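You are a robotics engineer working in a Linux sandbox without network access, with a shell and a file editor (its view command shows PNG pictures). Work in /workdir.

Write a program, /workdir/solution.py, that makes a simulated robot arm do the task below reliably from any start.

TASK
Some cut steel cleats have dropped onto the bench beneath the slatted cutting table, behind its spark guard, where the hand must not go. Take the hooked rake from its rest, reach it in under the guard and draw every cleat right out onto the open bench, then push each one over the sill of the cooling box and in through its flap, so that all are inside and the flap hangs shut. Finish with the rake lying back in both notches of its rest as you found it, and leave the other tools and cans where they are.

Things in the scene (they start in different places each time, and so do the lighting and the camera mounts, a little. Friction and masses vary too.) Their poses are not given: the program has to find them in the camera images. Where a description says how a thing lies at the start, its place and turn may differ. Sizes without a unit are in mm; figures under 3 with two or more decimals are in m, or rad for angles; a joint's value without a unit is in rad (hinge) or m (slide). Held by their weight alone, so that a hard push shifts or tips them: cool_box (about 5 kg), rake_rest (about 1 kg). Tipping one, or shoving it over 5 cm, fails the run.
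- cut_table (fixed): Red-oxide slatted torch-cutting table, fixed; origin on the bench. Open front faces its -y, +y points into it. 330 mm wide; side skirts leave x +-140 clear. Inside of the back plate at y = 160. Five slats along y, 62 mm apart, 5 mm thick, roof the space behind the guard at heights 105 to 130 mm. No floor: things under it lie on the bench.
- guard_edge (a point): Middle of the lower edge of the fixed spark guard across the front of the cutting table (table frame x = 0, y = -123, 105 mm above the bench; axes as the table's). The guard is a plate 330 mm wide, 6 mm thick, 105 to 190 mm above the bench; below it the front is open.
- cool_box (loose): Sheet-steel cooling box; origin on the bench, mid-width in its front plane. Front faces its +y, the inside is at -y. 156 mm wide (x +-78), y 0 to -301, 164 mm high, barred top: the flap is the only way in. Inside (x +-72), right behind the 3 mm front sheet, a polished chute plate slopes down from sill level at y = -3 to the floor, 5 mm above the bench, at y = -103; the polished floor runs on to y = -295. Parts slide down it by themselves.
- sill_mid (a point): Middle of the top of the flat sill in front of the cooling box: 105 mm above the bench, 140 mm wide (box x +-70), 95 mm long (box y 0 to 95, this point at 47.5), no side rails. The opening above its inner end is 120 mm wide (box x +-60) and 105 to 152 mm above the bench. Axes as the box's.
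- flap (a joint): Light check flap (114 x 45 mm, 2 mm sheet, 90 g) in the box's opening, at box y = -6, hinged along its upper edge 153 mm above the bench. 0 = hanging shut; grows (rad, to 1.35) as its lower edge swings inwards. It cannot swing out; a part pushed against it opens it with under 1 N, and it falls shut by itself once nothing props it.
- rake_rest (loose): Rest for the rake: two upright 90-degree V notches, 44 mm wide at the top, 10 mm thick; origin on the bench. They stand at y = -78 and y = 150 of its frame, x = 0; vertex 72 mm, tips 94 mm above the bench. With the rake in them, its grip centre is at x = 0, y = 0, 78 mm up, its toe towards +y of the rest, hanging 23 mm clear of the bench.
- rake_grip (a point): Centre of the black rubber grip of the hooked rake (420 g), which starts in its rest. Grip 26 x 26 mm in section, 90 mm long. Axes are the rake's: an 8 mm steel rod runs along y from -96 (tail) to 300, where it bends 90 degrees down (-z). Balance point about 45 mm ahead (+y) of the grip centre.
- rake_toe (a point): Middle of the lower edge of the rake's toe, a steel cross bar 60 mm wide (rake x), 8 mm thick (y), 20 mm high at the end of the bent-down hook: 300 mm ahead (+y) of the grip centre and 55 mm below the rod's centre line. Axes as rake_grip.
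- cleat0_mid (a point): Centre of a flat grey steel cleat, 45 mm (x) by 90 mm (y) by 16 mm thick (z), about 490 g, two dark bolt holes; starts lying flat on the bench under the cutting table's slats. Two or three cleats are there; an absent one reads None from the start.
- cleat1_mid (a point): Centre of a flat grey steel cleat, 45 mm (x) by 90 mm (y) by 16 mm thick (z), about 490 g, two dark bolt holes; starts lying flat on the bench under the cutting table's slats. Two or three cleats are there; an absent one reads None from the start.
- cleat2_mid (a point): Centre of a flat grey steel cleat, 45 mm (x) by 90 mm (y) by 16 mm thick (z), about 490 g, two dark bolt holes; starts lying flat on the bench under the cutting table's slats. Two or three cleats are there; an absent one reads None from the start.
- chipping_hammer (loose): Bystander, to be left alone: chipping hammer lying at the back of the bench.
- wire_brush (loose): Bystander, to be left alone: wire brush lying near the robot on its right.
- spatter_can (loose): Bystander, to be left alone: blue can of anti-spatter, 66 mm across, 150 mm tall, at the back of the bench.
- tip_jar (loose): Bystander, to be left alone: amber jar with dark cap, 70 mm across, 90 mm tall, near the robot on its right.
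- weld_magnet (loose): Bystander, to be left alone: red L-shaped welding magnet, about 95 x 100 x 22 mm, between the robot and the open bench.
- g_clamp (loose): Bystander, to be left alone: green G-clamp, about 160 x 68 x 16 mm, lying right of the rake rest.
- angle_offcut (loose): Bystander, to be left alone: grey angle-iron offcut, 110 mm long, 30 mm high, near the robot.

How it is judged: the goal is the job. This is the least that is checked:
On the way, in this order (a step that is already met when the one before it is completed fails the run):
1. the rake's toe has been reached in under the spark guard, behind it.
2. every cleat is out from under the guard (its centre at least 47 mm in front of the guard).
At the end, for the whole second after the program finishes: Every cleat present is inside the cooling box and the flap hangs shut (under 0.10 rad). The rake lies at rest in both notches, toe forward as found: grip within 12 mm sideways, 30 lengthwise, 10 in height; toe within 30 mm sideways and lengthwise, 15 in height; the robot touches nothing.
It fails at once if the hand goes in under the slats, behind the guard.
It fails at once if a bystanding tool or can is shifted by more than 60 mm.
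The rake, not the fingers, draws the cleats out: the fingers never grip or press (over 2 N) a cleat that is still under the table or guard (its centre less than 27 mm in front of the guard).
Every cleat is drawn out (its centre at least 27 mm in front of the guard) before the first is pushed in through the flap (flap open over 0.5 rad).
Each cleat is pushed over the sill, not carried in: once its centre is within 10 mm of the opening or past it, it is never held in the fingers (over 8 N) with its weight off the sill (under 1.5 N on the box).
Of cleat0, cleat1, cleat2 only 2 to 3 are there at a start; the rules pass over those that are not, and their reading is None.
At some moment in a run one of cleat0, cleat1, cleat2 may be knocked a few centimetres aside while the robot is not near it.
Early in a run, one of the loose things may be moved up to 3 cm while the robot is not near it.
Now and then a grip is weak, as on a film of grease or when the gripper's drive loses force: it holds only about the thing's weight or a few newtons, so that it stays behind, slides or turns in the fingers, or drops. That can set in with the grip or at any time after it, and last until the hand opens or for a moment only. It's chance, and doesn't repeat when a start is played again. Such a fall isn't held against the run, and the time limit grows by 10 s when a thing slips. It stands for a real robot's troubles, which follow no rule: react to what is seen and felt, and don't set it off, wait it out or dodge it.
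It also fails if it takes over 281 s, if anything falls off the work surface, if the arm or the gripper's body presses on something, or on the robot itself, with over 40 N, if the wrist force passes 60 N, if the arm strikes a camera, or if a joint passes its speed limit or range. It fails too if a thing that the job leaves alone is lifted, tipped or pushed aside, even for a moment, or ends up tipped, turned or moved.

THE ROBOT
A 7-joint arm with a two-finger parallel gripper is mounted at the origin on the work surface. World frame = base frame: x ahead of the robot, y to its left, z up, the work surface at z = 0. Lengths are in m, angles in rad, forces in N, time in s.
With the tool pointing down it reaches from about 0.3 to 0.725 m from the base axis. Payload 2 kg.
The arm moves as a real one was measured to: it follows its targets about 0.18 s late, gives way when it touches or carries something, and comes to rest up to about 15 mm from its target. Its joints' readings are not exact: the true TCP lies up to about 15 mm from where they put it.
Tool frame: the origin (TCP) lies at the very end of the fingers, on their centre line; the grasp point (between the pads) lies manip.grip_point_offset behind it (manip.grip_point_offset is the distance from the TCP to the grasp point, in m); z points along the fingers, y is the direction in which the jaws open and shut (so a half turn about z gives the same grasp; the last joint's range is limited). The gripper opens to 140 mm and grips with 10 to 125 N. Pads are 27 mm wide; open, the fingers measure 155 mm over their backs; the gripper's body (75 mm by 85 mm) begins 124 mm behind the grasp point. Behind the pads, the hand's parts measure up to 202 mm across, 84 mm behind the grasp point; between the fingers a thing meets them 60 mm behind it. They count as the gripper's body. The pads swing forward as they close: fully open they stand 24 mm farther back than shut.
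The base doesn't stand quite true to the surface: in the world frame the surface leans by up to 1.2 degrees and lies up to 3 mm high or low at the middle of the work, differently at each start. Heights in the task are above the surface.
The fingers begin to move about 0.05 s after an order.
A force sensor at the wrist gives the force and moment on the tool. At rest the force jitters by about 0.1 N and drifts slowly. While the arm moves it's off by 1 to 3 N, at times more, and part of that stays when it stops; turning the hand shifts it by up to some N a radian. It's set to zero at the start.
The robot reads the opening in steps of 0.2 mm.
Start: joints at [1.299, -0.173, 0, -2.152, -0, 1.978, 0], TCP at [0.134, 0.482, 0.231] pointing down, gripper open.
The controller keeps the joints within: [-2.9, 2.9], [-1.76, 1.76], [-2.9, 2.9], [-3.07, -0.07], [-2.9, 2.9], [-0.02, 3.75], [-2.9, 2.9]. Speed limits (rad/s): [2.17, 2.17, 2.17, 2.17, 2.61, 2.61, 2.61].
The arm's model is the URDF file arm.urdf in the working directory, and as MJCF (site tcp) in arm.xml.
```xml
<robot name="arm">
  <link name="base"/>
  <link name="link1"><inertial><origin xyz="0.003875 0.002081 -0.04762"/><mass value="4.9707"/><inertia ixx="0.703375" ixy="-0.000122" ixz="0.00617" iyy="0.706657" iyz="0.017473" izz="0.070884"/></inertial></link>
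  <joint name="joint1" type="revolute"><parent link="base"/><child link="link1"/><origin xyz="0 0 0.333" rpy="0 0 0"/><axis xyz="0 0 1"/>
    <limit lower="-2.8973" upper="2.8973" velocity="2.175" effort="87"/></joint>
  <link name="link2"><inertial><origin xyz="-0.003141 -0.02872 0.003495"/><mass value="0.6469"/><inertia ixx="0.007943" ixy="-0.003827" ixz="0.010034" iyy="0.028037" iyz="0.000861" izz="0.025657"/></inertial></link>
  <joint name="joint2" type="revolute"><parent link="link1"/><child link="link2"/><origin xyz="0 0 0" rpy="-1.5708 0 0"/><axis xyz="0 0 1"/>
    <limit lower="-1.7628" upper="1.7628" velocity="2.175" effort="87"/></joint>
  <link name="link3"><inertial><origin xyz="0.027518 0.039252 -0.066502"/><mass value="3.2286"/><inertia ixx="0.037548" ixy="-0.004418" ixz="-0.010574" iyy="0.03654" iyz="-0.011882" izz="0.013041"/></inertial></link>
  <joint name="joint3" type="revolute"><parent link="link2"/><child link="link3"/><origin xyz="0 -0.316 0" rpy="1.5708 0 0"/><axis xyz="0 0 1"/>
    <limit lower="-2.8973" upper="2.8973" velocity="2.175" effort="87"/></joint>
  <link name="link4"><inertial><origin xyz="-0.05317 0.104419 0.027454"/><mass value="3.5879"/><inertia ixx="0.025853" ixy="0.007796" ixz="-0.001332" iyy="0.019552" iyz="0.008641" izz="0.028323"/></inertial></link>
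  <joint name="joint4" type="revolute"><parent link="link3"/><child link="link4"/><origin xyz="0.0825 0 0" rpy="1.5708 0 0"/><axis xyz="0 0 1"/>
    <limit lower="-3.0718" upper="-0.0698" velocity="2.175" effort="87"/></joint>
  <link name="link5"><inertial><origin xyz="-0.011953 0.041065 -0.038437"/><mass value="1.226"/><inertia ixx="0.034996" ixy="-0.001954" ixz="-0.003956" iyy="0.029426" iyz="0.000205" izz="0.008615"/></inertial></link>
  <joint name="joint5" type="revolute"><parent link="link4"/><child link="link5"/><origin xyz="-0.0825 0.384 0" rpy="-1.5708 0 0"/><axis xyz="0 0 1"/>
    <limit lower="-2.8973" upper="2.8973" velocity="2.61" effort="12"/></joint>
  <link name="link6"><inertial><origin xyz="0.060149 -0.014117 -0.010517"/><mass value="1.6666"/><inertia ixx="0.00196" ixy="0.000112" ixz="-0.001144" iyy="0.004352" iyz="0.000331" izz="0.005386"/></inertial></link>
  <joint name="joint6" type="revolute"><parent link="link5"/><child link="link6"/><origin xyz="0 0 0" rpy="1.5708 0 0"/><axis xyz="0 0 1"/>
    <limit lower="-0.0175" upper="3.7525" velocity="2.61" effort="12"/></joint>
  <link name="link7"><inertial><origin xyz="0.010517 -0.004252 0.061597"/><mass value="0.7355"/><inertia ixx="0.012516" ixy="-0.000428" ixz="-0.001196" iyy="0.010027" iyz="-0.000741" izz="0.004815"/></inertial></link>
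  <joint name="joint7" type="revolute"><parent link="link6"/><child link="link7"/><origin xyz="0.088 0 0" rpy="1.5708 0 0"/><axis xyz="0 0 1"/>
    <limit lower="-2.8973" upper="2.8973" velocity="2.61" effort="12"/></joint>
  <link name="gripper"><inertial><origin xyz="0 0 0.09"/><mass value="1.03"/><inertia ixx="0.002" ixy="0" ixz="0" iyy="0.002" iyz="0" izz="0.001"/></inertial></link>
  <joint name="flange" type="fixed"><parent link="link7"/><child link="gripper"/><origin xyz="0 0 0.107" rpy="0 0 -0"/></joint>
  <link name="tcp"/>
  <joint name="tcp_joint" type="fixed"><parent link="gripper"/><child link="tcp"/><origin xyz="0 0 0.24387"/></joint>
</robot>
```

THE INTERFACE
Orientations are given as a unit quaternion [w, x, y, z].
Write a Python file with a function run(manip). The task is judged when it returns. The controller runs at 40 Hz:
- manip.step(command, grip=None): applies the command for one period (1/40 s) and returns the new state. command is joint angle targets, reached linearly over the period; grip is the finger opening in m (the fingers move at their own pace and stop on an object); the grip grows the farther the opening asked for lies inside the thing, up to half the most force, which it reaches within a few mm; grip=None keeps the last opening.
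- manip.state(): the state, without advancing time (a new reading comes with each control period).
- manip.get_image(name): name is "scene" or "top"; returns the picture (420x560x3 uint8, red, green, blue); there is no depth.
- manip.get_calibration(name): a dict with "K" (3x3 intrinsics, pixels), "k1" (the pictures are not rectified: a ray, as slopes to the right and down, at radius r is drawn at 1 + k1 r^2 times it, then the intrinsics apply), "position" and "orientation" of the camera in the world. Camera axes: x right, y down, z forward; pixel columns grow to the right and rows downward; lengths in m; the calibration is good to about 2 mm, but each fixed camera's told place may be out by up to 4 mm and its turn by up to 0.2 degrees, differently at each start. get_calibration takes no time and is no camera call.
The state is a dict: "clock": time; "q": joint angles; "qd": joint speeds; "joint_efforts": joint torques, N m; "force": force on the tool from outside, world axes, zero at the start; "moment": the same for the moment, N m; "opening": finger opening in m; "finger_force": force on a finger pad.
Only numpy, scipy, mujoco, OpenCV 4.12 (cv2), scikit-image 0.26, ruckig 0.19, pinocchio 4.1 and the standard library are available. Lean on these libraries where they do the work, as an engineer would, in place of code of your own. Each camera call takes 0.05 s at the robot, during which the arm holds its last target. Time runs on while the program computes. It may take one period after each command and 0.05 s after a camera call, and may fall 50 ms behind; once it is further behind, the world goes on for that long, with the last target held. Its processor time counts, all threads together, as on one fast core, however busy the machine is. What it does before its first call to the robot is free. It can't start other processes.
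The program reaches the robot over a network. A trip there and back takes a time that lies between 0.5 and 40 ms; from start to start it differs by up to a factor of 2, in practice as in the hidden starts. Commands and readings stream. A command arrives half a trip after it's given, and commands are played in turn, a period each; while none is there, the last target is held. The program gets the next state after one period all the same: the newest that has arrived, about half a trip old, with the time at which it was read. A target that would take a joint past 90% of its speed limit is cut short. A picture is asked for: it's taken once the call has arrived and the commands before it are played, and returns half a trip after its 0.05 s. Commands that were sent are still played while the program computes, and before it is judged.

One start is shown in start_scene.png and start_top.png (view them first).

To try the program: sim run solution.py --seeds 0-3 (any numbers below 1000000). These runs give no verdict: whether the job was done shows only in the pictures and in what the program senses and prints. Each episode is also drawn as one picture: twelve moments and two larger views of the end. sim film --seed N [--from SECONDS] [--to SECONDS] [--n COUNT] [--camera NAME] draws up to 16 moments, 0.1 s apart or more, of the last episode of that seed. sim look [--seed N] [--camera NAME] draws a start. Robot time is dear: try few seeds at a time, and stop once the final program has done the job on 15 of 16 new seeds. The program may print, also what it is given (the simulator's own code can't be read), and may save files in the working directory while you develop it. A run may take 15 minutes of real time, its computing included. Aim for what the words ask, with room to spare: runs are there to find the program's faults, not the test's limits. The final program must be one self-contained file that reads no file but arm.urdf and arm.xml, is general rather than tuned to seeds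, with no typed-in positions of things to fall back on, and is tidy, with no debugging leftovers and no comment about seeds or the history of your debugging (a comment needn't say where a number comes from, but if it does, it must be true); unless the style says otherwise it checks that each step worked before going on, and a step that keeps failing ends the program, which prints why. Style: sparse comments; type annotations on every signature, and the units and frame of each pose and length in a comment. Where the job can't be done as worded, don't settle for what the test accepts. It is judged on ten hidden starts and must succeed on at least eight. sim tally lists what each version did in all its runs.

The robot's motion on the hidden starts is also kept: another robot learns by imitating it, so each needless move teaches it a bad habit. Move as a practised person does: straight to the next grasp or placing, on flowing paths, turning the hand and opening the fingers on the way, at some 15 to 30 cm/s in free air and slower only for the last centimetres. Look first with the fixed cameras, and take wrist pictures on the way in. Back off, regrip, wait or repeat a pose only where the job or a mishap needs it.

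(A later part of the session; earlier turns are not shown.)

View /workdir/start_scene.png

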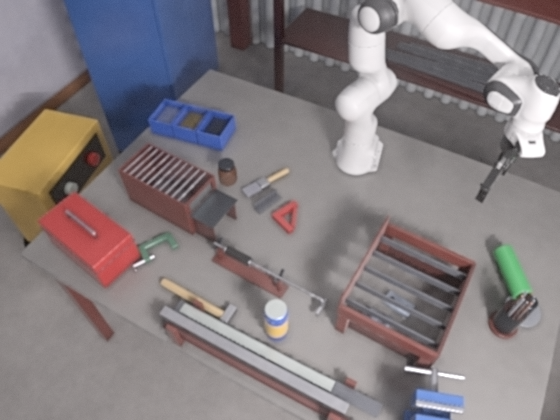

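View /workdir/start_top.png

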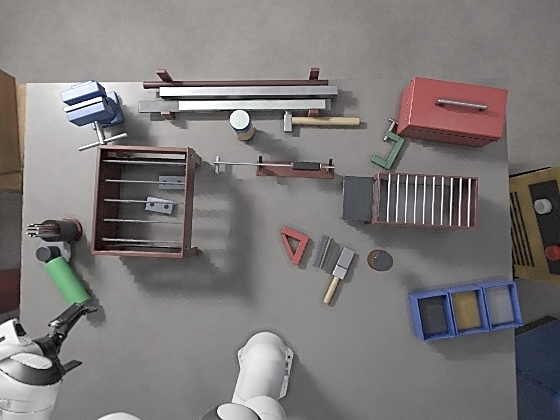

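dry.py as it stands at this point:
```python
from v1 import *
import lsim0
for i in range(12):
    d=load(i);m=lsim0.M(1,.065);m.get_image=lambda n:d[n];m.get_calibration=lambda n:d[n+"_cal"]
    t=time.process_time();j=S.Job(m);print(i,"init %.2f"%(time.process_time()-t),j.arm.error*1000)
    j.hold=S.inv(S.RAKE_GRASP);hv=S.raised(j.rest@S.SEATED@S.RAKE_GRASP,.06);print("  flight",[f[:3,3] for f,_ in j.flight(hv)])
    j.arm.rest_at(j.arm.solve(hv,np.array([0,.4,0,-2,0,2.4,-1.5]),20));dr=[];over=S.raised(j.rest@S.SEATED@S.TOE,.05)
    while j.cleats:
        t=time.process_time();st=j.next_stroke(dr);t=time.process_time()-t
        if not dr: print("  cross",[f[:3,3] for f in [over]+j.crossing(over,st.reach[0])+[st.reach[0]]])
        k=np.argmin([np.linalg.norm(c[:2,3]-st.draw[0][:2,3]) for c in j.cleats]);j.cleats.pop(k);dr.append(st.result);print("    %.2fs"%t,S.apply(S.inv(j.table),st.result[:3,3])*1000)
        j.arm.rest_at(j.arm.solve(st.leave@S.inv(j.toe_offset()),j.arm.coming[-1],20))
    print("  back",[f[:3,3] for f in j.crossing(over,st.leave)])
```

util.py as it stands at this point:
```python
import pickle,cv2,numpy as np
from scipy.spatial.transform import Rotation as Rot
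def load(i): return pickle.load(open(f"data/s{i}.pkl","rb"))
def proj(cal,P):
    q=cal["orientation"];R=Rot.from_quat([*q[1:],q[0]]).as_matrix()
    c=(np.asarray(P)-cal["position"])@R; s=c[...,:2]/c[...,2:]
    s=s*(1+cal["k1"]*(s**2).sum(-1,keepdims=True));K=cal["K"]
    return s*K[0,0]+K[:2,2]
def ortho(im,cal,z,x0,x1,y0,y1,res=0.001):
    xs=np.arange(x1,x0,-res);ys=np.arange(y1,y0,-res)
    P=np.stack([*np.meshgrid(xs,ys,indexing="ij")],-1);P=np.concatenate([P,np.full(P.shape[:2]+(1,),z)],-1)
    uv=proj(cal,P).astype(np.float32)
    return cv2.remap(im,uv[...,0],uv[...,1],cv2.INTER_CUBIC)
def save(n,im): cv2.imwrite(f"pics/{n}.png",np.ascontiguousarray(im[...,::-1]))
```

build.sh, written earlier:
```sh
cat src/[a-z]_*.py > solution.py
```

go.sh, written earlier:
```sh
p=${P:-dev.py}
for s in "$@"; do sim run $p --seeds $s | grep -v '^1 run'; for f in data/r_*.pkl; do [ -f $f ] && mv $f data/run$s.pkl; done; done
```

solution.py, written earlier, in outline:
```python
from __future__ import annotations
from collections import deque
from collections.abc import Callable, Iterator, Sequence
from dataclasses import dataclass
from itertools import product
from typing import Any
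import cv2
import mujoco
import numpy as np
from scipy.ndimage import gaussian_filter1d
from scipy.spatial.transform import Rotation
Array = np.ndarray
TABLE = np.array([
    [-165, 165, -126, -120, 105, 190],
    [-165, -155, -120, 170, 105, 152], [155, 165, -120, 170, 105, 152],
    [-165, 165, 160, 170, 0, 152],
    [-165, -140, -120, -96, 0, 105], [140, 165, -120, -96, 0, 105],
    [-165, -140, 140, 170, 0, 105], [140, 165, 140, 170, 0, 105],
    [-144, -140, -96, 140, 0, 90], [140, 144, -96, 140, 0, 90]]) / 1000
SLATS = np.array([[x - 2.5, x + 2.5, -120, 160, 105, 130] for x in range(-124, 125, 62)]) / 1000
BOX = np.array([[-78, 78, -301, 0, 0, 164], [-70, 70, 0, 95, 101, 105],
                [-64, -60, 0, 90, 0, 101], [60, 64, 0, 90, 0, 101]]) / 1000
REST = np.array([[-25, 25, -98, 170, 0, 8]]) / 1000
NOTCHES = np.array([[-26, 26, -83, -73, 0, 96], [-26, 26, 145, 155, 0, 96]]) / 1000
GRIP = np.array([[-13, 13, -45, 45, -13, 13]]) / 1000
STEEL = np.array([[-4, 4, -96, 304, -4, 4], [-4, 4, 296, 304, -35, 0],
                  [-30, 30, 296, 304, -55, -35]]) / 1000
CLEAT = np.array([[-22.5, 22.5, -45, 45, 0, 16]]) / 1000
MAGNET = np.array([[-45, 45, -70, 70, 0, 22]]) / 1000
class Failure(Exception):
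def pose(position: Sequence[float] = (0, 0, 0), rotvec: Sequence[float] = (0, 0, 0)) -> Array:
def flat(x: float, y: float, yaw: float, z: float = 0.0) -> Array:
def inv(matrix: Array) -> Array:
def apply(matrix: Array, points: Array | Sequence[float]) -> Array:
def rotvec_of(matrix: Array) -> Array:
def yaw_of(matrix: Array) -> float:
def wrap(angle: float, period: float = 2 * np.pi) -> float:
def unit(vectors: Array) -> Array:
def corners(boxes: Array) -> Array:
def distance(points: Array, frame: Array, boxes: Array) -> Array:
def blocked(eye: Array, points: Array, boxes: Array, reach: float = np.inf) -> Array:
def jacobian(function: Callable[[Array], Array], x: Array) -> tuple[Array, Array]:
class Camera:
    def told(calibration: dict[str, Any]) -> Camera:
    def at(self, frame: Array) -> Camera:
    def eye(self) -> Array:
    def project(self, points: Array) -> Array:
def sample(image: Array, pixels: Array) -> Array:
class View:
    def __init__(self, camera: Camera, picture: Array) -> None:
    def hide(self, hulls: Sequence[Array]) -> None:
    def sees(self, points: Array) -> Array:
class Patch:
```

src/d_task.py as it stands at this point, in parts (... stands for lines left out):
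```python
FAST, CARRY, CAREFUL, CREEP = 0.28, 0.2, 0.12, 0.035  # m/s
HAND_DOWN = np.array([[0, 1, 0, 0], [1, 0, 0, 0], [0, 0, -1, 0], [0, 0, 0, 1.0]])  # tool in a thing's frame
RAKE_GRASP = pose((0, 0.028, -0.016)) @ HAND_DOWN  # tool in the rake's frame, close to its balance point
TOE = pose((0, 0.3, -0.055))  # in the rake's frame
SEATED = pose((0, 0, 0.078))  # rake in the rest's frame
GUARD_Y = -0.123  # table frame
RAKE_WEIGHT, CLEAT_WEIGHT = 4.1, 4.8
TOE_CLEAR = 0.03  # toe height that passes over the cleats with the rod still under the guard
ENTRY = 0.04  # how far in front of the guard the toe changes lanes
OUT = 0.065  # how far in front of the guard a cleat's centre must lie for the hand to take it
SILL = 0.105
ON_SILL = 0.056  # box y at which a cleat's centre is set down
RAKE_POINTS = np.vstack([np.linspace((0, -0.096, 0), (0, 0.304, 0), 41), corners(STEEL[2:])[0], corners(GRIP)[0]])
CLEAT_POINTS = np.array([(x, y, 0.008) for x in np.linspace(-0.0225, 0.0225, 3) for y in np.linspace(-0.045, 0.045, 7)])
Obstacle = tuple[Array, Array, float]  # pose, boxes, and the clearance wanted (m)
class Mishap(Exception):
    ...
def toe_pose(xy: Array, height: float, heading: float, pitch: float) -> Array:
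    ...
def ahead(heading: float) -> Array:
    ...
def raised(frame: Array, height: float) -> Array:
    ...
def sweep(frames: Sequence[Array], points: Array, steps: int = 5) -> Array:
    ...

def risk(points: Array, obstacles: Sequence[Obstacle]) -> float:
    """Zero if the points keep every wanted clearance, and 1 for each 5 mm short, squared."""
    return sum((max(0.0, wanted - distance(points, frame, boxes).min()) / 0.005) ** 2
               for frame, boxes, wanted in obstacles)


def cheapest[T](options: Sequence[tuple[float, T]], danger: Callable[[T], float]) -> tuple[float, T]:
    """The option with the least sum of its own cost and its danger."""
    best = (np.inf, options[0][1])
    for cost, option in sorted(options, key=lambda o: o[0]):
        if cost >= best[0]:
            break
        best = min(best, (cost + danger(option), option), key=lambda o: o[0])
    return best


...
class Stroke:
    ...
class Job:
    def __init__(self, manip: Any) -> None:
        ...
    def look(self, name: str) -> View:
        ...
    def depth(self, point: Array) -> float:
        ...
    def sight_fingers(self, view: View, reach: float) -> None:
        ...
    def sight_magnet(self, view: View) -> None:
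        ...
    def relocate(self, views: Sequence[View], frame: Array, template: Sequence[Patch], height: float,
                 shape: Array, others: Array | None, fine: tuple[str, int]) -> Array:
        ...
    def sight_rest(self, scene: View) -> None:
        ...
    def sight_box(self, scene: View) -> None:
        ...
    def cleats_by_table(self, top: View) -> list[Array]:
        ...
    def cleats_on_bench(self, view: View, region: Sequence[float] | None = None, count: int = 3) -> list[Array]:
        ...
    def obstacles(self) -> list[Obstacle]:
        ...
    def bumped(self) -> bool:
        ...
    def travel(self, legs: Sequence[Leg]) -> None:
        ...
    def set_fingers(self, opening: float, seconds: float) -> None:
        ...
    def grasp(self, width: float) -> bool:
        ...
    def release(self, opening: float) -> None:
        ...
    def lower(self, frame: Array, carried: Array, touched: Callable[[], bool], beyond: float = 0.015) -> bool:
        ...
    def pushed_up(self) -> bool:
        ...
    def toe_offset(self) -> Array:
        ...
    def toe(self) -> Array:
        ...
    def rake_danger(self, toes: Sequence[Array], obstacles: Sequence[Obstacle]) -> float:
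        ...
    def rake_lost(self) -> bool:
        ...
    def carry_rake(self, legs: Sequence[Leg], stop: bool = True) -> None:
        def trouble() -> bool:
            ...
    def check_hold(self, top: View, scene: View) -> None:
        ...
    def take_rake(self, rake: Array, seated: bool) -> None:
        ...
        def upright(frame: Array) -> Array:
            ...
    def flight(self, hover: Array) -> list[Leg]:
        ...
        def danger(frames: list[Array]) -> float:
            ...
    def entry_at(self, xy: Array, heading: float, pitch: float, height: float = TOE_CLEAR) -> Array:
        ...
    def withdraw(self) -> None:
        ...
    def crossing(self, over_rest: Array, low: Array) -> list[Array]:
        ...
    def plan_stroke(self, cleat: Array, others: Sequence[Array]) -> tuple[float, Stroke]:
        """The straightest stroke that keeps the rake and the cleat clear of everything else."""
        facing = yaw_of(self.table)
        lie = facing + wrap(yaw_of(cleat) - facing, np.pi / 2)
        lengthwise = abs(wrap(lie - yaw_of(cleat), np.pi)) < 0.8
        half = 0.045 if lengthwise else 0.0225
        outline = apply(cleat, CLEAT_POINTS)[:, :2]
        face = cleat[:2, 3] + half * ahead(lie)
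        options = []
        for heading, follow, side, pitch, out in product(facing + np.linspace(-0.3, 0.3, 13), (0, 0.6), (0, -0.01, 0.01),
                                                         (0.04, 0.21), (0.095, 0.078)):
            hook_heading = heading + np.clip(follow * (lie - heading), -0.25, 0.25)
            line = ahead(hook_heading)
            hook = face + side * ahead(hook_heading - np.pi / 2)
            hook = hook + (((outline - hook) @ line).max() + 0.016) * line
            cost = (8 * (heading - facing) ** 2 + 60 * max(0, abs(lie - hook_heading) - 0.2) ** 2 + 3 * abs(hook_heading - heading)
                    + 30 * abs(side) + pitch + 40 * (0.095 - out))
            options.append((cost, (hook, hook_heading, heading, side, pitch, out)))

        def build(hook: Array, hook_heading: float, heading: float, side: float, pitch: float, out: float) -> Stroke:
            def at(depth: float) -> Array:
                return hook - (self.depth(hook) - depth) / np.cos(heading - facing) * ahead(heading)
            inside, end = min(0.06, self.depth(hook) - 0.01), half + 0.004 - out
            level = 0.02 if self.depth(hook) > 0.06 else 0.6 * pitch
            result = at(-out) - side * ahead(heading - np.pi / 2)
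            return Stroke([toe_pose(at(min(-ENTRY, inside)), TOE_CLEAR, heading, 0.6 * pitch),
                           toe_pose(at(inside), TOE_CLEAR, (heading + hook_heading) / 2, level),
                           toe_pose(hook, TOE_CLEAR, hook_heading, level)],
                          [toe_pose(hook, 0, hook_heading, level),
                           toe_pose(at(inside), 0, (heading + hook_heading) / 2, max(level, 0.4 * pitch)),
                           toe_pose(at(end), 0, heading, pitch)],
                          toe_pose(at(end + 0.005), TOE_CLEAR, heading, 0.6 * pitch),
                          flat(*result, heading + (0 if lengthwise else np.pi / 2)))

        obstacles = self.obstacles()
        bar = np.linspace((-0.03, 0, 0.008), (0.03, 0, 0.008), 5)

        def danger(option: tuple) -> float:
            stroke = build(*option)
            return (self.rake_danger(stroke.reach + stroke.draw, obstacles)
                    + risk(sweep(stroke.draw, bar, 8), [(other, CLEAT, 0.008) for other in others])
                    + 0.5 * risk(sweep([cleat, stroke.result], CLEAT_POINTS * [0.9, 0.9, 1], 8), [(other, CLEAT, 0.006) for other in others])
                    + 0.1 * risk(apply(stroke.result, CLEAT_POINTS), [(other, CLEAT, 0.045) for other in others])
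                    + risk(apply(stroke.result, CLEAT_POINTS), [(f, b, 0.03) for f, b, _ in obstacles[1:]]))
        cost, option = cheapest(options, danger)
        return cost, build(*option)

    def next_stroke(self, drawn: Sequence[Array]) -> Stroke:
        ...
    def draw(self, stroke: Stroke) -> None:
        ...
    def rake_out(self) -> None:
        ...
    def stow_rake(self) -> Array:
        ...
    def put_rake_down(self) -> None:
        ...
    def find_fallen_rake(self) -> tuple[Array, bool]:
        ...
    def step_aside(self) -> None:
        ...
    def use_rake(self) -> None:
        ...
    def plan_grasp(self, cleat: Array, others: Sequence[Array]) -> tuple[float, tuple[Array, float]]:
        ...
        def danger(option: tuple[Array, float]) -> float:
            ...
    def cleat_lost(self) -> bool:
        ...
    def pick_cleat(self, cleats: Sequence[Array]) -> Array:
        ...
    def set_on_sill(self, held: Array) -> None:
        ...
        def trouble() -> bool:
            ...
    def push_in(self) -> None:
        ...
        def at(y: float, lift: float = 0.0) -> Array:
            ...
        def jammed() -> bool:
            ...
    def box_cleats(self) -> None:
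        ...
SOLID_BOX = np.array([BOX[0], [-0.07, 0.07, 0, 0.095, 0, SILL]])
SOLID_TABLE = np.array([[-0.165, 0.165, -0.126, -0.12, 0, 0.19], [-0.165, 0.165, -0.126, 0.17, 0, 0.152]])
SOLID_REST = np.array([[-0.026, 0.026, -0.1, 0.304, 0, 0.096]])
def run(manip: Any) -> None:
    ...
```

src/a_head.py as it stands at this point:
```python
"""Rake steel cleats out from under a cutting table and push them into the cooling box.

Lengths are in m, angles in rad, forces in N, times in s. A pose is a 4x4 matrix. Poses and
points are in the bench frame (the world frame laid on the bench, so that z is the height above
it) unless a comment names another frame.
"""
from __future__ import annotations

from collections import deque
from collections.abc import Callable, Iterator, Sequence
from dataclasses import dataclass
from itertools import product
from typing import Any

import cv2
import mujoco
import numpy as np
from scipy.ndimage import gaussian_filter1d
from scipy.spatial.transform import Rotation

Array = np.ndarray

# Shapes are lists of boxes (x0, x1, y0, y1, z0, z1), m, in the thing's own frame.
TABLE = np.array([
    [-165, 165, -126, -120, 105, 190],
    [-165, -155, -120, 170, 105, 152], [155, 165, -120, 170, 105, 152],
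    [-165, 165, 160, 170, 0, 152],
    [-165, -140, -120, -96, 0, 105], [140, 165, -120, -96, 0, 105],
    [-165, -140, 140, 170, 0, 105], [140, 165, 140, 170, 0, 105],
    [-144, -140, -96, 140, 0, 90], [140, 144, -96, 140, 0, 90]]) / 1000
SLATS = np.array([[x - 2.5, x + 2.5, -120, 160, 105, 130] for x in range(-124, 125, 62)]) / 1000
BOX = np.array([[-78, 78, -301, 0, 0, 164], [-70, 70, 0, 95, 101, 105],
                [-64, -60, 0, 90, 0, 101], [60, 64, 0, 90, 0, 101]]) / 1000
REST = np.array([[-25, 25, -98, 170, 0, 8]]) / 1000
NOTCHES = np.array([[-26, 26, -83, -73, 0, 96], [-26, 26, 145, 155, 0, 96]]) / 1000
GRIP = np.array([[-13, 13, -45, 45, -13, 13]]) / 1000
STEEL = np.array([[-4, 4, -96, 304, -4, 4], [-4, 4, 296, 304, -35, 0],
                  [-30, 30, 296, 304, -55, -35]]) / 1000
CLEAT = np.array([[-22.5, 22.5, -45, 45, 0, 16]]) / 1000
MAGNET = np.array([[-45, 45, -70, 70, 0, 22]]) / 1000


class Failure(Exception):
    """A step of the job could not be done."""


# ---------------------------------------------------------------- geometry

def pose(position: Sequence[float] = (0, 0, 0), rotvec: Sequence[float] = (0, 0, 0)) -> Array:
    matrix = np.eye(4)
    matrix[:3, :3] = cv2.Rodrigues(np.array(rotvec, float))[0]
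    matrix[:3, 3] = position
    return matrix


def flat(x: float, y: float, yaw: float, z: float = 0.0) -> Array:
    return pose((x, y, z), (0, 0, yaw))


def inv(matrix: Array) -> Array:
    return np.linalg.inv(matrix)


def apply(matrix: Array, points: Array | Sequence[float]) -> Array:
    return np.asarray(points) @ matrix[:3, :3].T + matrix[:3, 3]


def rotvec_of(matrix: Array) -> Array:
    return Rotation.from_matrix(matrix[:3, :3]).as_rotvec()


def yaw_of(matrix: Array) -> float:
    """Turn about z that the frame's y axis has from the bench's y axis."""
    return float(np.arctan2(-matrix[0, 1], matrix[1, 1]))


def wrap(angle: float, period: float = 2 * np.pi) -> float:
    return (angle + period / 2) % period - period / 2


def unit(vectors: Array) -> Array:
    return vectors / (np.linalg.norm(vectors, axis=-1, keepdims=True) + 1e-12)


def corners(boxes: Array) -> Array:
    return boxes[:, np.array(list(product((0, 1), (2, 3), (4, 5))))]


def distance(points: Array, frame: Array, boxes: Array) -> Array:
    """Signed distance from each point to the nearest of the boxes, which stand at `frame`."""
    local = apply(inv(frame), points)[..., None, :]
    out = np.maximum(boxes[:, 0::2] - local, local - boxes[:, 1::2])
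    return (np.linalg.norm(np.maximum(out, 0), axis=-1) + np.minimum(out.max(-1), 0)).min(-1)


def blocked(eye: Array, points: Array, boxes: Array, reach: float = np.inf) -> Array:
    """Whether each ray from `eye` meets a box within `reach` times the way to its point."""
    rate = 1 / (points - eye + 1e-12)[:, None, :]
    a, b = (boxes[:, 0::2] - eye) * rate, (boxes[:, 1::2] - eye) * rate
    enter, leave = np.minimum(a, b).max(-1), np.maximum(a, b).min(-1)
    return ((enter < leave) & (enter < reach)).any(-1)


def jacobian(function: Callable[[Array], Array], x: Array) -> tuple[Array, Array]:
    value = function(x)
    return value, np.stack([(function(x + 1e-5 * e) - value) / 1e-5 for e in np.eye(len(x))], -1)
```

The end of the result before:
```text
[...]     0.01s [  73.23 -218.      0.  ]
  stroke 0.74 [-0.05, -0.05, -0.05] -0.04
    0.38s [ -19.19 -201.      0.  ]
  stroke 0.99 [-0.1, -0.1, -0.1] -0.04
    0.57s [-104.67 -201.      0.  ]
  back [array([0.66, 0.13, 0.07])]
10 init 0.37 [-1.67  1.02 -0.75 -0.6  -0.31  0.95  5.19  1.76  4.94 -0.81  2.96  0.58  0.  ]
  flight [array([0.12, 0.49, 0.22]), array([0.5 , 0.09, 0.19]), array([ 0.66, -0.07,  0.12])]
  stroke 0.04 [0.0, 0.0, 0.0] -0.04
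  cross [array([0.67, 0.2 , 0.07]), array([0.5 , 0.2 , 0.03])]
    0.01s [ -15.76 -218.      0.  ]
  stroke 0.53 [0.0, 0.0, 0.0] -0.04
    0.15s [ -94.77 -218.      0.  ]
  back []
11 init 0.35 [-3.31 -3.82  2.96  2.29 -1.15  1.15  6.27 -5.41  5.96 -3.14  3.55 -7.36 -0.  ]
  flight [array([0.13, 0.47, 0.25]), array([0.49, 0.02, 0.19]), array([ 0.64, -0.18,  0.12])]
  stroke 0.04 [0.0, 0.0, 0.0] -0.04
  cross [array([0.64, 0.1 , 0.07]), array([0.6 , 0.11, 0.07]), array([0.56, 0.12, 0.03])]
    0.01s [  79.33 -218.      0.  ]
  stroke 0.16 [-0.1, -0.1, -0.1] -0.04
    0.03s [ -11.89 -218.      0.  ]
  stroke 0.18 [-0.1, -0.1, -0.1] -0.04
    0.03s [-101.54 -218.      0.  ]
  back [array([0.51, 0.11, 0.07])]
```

```bash
cd /workdir; python - <<'E'
s=open("src/d_task.py").read()
a=s.index("    return sum((max(0.0, wanted");b=s.index("def cheapest")
s=s[:a]+'''    total = 0.0
    for frame, boxes, wanted in obstacles:
        local = apply(inv(frame), points)
        near = ((local > boxes[:, 0::2].min(0) - wanted) & (local < boxes[:, 1::2].max(0) + wanted)).all(1)
        for box in boxes if near.any() else ():
            out = np.maximum(box[0::2] - local[near], local[near] - box[1::2])
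            out = out[(out < wanted).all(1)]
            gap = np.linalg.norm(np.maximum(out, 0), axis=1) + np.minimum(out.max(1), 0)
            total += (np.max(wanted - gap, initial=0) / 0.005) ** 2
    return total


'''+s[b:]
s=s.replace("if cost >= best[0]:","if cost >= 0.75 * best[0] - 0.03:").replace("+ 30 * abs(side) + pitch +","+ 30 * abs(side) + 0.3 * pitch +")
s=s.replace('''            return (self.rake_danger(stroke.reach + stroke.draw, obstacles)
''','''            radius = np.linalg.norm(apply(stroke.draw[-1], (0, -0.27, 0))[:2])
            return (self.rake_danger(stroke.reach + stroke.draw, obstacles) + (max(0, 0.32 - radius) / 0.02) ** 2
''')
open("src/d_task.py","w").write(s)
s=open("src/a_head.py").read()
a=s.index("def distance");b=s.index("def blocked");s=s[:a]+s[b:]
open("src/a_head.py","w").write(s)
E
sh build.sh; python dry.py | grep -A1 stroke | grep -v -e '--' -e cross | paste -s | fold -w 200; sh go.sh 2
```

```text
  stroke 0.06 [0.0, 0.0, 0.0] -0.21	  stroke 0.32 [0.0, 0.0, 0.0] -0.04	    0.02s [ -16.13 -218.      0.  ]	  stroke 1.58 [-0.1, -0.1, -0.1] -0.04	    0.24s [ -97.7 -217.     0. ]	
  stroke 1.59 [-0.15, -0.15, -0.15] -0.21	  stroke 0.06 [0.0, 0.0, 0.0] -0.21	    0.01s [ -76.77 -218.      0.  ]	  stroke 0.01 [0.0, 0.0, 0.0] -0.04	  stroke 0.05 [0.0, 0.0, 0.0] -0
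.04	    0.01s [  -0.01 -218.      0.  ]	  stroke 0.12 [-0.1, -0.1, -0.1] -0.04	    0.01s [ -98.66 -218.      0.  ]	  stroke 0.08 [-0.05, -0.05, -0.05] -0.21	  stroke 0.26 [-0.05, -0
.05, -0.05] -0.04	    0.02s [ -98.91 -218.      0.  ]	  stroke 0.01 [0.0, 0.0, -0.0] -0.04	  stroke 0.1 [-0.1, -0.1, -0.1] -0.04	    0.01s [ -14.16 -218.      0.  ]	  stroke 0.65 [0
.08, -0.01, -0.1] -0.04	    0.09s [-108.52 -218.      0.  ]	  stroke 0.01 [0.0, 0.0, -0.0] -0.04	  stroke 0.05 [-0.05, -0.05, -0.05] -0.04	    0.01s [   1.68 -218.      0.  ]	  stroke
 0.06 [-0.05, -0.05, -0.05] -0.04	    0.01s [ -94.91 -218.      0.  ]	  stroke 0.01 [0.0, 0.0, -0.0] -0.04	  stroke 0.06 [0.0, 0.0, -0.0] -0.04	    0.01s [  -4.31 -218.      0.  ]	
  stroke 0.16 [-0.05, -0.05, -0.05] -0.04	    0.01s [ -90.85 -218.      0.  ]	  stroke 0.31 [-0.0, -0.0, -0.0] -0.04	  stroke 0.25 [-0.15, -0.15, -0.15] -0.04	    0.01s [ -99.36 -218.
      0.  ]	  stroke 0.01 [0.0, 0.0, -0.0] -0.04	  stroke 0.04 [-0.05, -0.05, -0.05] -0.04	    0.01s [ -20.18 -218.      0.  ]	  stroke 0.01 [-0.0, -0.0, -0.0] -0.04	  stroke 0.71 [-
0.05, -0.05, -0.05] -0.04	    0.13s [ -19.19 -201.      0.  ]	  stroke 0.96 [-0.1, -0.1, -0.1] -0.04	    0.15s [-104.67 -201.      0.  ]	  stroke 0.01 [0.0, 0.0, 0.0] -0.04	  stroke
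 0.5 [0.0, 0.0, 0.0] -0.04	    0.03s [ -94.77 -218.      0.  ]	  stroke 0.01 [0.0, 0.0, 0.0] -0.04	  stroke 0.13 [-0.1, -0.1, -0.1] -0.04	    0.02s [ -11.89 -218.      0.  ]	  stroke
 0.16 [-0.1, -0.1, -0.1] -0.04	    0.02s [-101.54 -218.      0.  ]
seed 2: ran (64.87 s, 2.16 s of it while the program computed)
  peaks (forces smoothed over 0.04 s; joint_speed as a share of its limit): {'wrist_N': 16.0, 'joint_speed': 0.39}
  printed:
    6.2   stroke 0.01 [0.0, 0.0, 0.0] -0.04
    7.7   hold 0.45 0.46 [ 0.1 -0.1  2. ]
    7.8   cleats 3 0 [0.37948912382125854, 0.35914820432662964, 0.28679847717285156]
    7.8   stroke 0.01 [0.0, 0.0, 0.0] -0.04
    10.3   toe touch True 2.0
    13.8   hold 0.43 0.43 [-0.6  0.5  4.1]
    14.0   cleats 2 1 [1.3541302680969238, 0.372169554233551, 0.31153517961502075]
    14.0   stroke 0.15 [-0.05, -0.05, -0.05] -0.04
    16.9   toe touch True 1.9
    20.1   hold 0.45 0.45 [-1.8 -0.9  1.5]
    20.3   cleats 1 2 [1.4095977544784546, 1.3485584259033203, 0.4228695034980774]
    20.3   stroke 0.28 [-0.15, -0.15, -0.15] -0.04
    23.3   toe touch True 2.6
    26.7   hold 0.45 0.46 [-3.1 -3.5  3.2]
    29.7   stow [ 5.4 -0.8  0. ]
    31.2   seated 0.59 [ 0.7 -0.8  0. ]
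    31.8   bench 3 [1.354405164718628, 1.3331408500671387, 1.2704620361328125]
    33.6   pick 0.0 [1.3302243947982788] [0.2 0.8]
    34.5   touch True 6.5
    38.2   sill [ 0.4 -1.8 -2.7]
    42.0   bench 2 [1.320892095565796, 1.2509217262268066, 0.39306002855300903]
    44.1   pick 0.0 [1.285814642906189] [1.4 2.2]
    45.1   touch True 2.7
    48.8   sill [ 0.7 -2.2 -4.5]
    52.6   bench 1 [1.2572996616363525, 0.3962928056716919, 0.2989342212677002]
    54.8   pick 0.0 [1.2428175210952759] [ 3.8 -0.2]
    55.8   touch True 3.5
    59.6   sill [ 0.6 -2.  -5.7]
    63.5   bench 0 [0.394603967666626, 0.31606215238571167, 0.23654675483703613]
    63.5 done
seed 2 drawn, picture: /workdir/pics/film_16_2.png
```

View /workdir/pics/film_16_2.png

```bash
cd /workdir; cat > plot.py <<'E'
from util import *
import solution as S,sys
class F:
    def state(s): return dict(q=np.zeros(7),opening=0,force=np.zeros(3),moment=np.zeros(3))
def series(k):
    r=pickle.load(open(f"data/run{k}.pkl","rb"));a=S.Arm(F());a.base=r["base"];L=r["log"]
    t=np.array([l["s"]["clock"] for l in L]);T=np.array([a.tool_at(l["s"]["q"],l["err"]) for l in L]);G=np.array([a.tool_at(l["plan"],l["err"]) for l in L])
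    return r,L,t,T,G
if __name__=="__main__":
  r,L,t,T,G=series(sys.argv[1]);t0,t1=float(sys.argv[2]),float(sys.argv[3])
  toe=np.array([(x@l["hold"]@S.TOE)[2,3] if l["hold"] is not None else np.nan for x,l in zip(T,L)])
  f=np.array([l["s"]["force"] for l in L]);m=np.array([l["s"]["moment"] for l in L])
  P=[("z,toe z mm",np.c_[T[:,2,3],toe]*1000,0,200),("err mm",(T-G)[:,:3,3]*1000,-10,10),("speed",np.linalg.norm(np.gradient(T[:,:3,3],t,axis=0),axis=1)[:,None],0,.4),("F",f,-12,12),("M",m,-1.5,1.5),("open,ff",np.array([[l["s"]["opening"]*1000,l["s"]["finger_force"]] for l in L]),0,100)]
  W,H=1900,240;im=np.full((H*len(P),W,3),255,np.uint8)
  for i,(n,y,lo,hi) in enumerate(P):
    for u in range(5): cv2.line(im,(0,i*H+u*H//4),(W,i*H+u*H//4),(0,0,0) if u==0 else (215,)*3);cv2.putText(im,"%g"%(hi-(hi-lo)*u/4),(0,i*H+u*H//4+12),0,.4,(0,0,0)) if u<4 else 0
    for x in range(int(t0),int(t1)+1): X=int((x-t0)/(t1-t0)*W);cv2.line(im,(X,i*H),(X,i*H+H),(225,)*3);cv2.putText(im,str(x),(X,i*H+H-3),0,.4,(0,0,0))
    cv2.putText(im,n,(50,i*H+14),0,.5,(0,0,0))
    for c in range(y.shape[1]):
        v=np.nan_to_num(y[:,c],nan=lo);p=np.c_[(t-t0)/(t1-t0)*W,i*H+H*(hi-np.clip(v,lo,hi))/(hi-lo)]
        cv2.polylines(im,[p.astype(np.int32)],False,[(220,0,0),(0,150,0),(0,0,255)][c],1,cv2.LINE_AA)
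  save(sys.argv[4] if len(sys.argv)>4 else "a",im)
E
python plot.py 2 0 32 a; python plot.py 2 31 54 b
```

View /workdir/pics/a.png

View /workdir/pics/b.png

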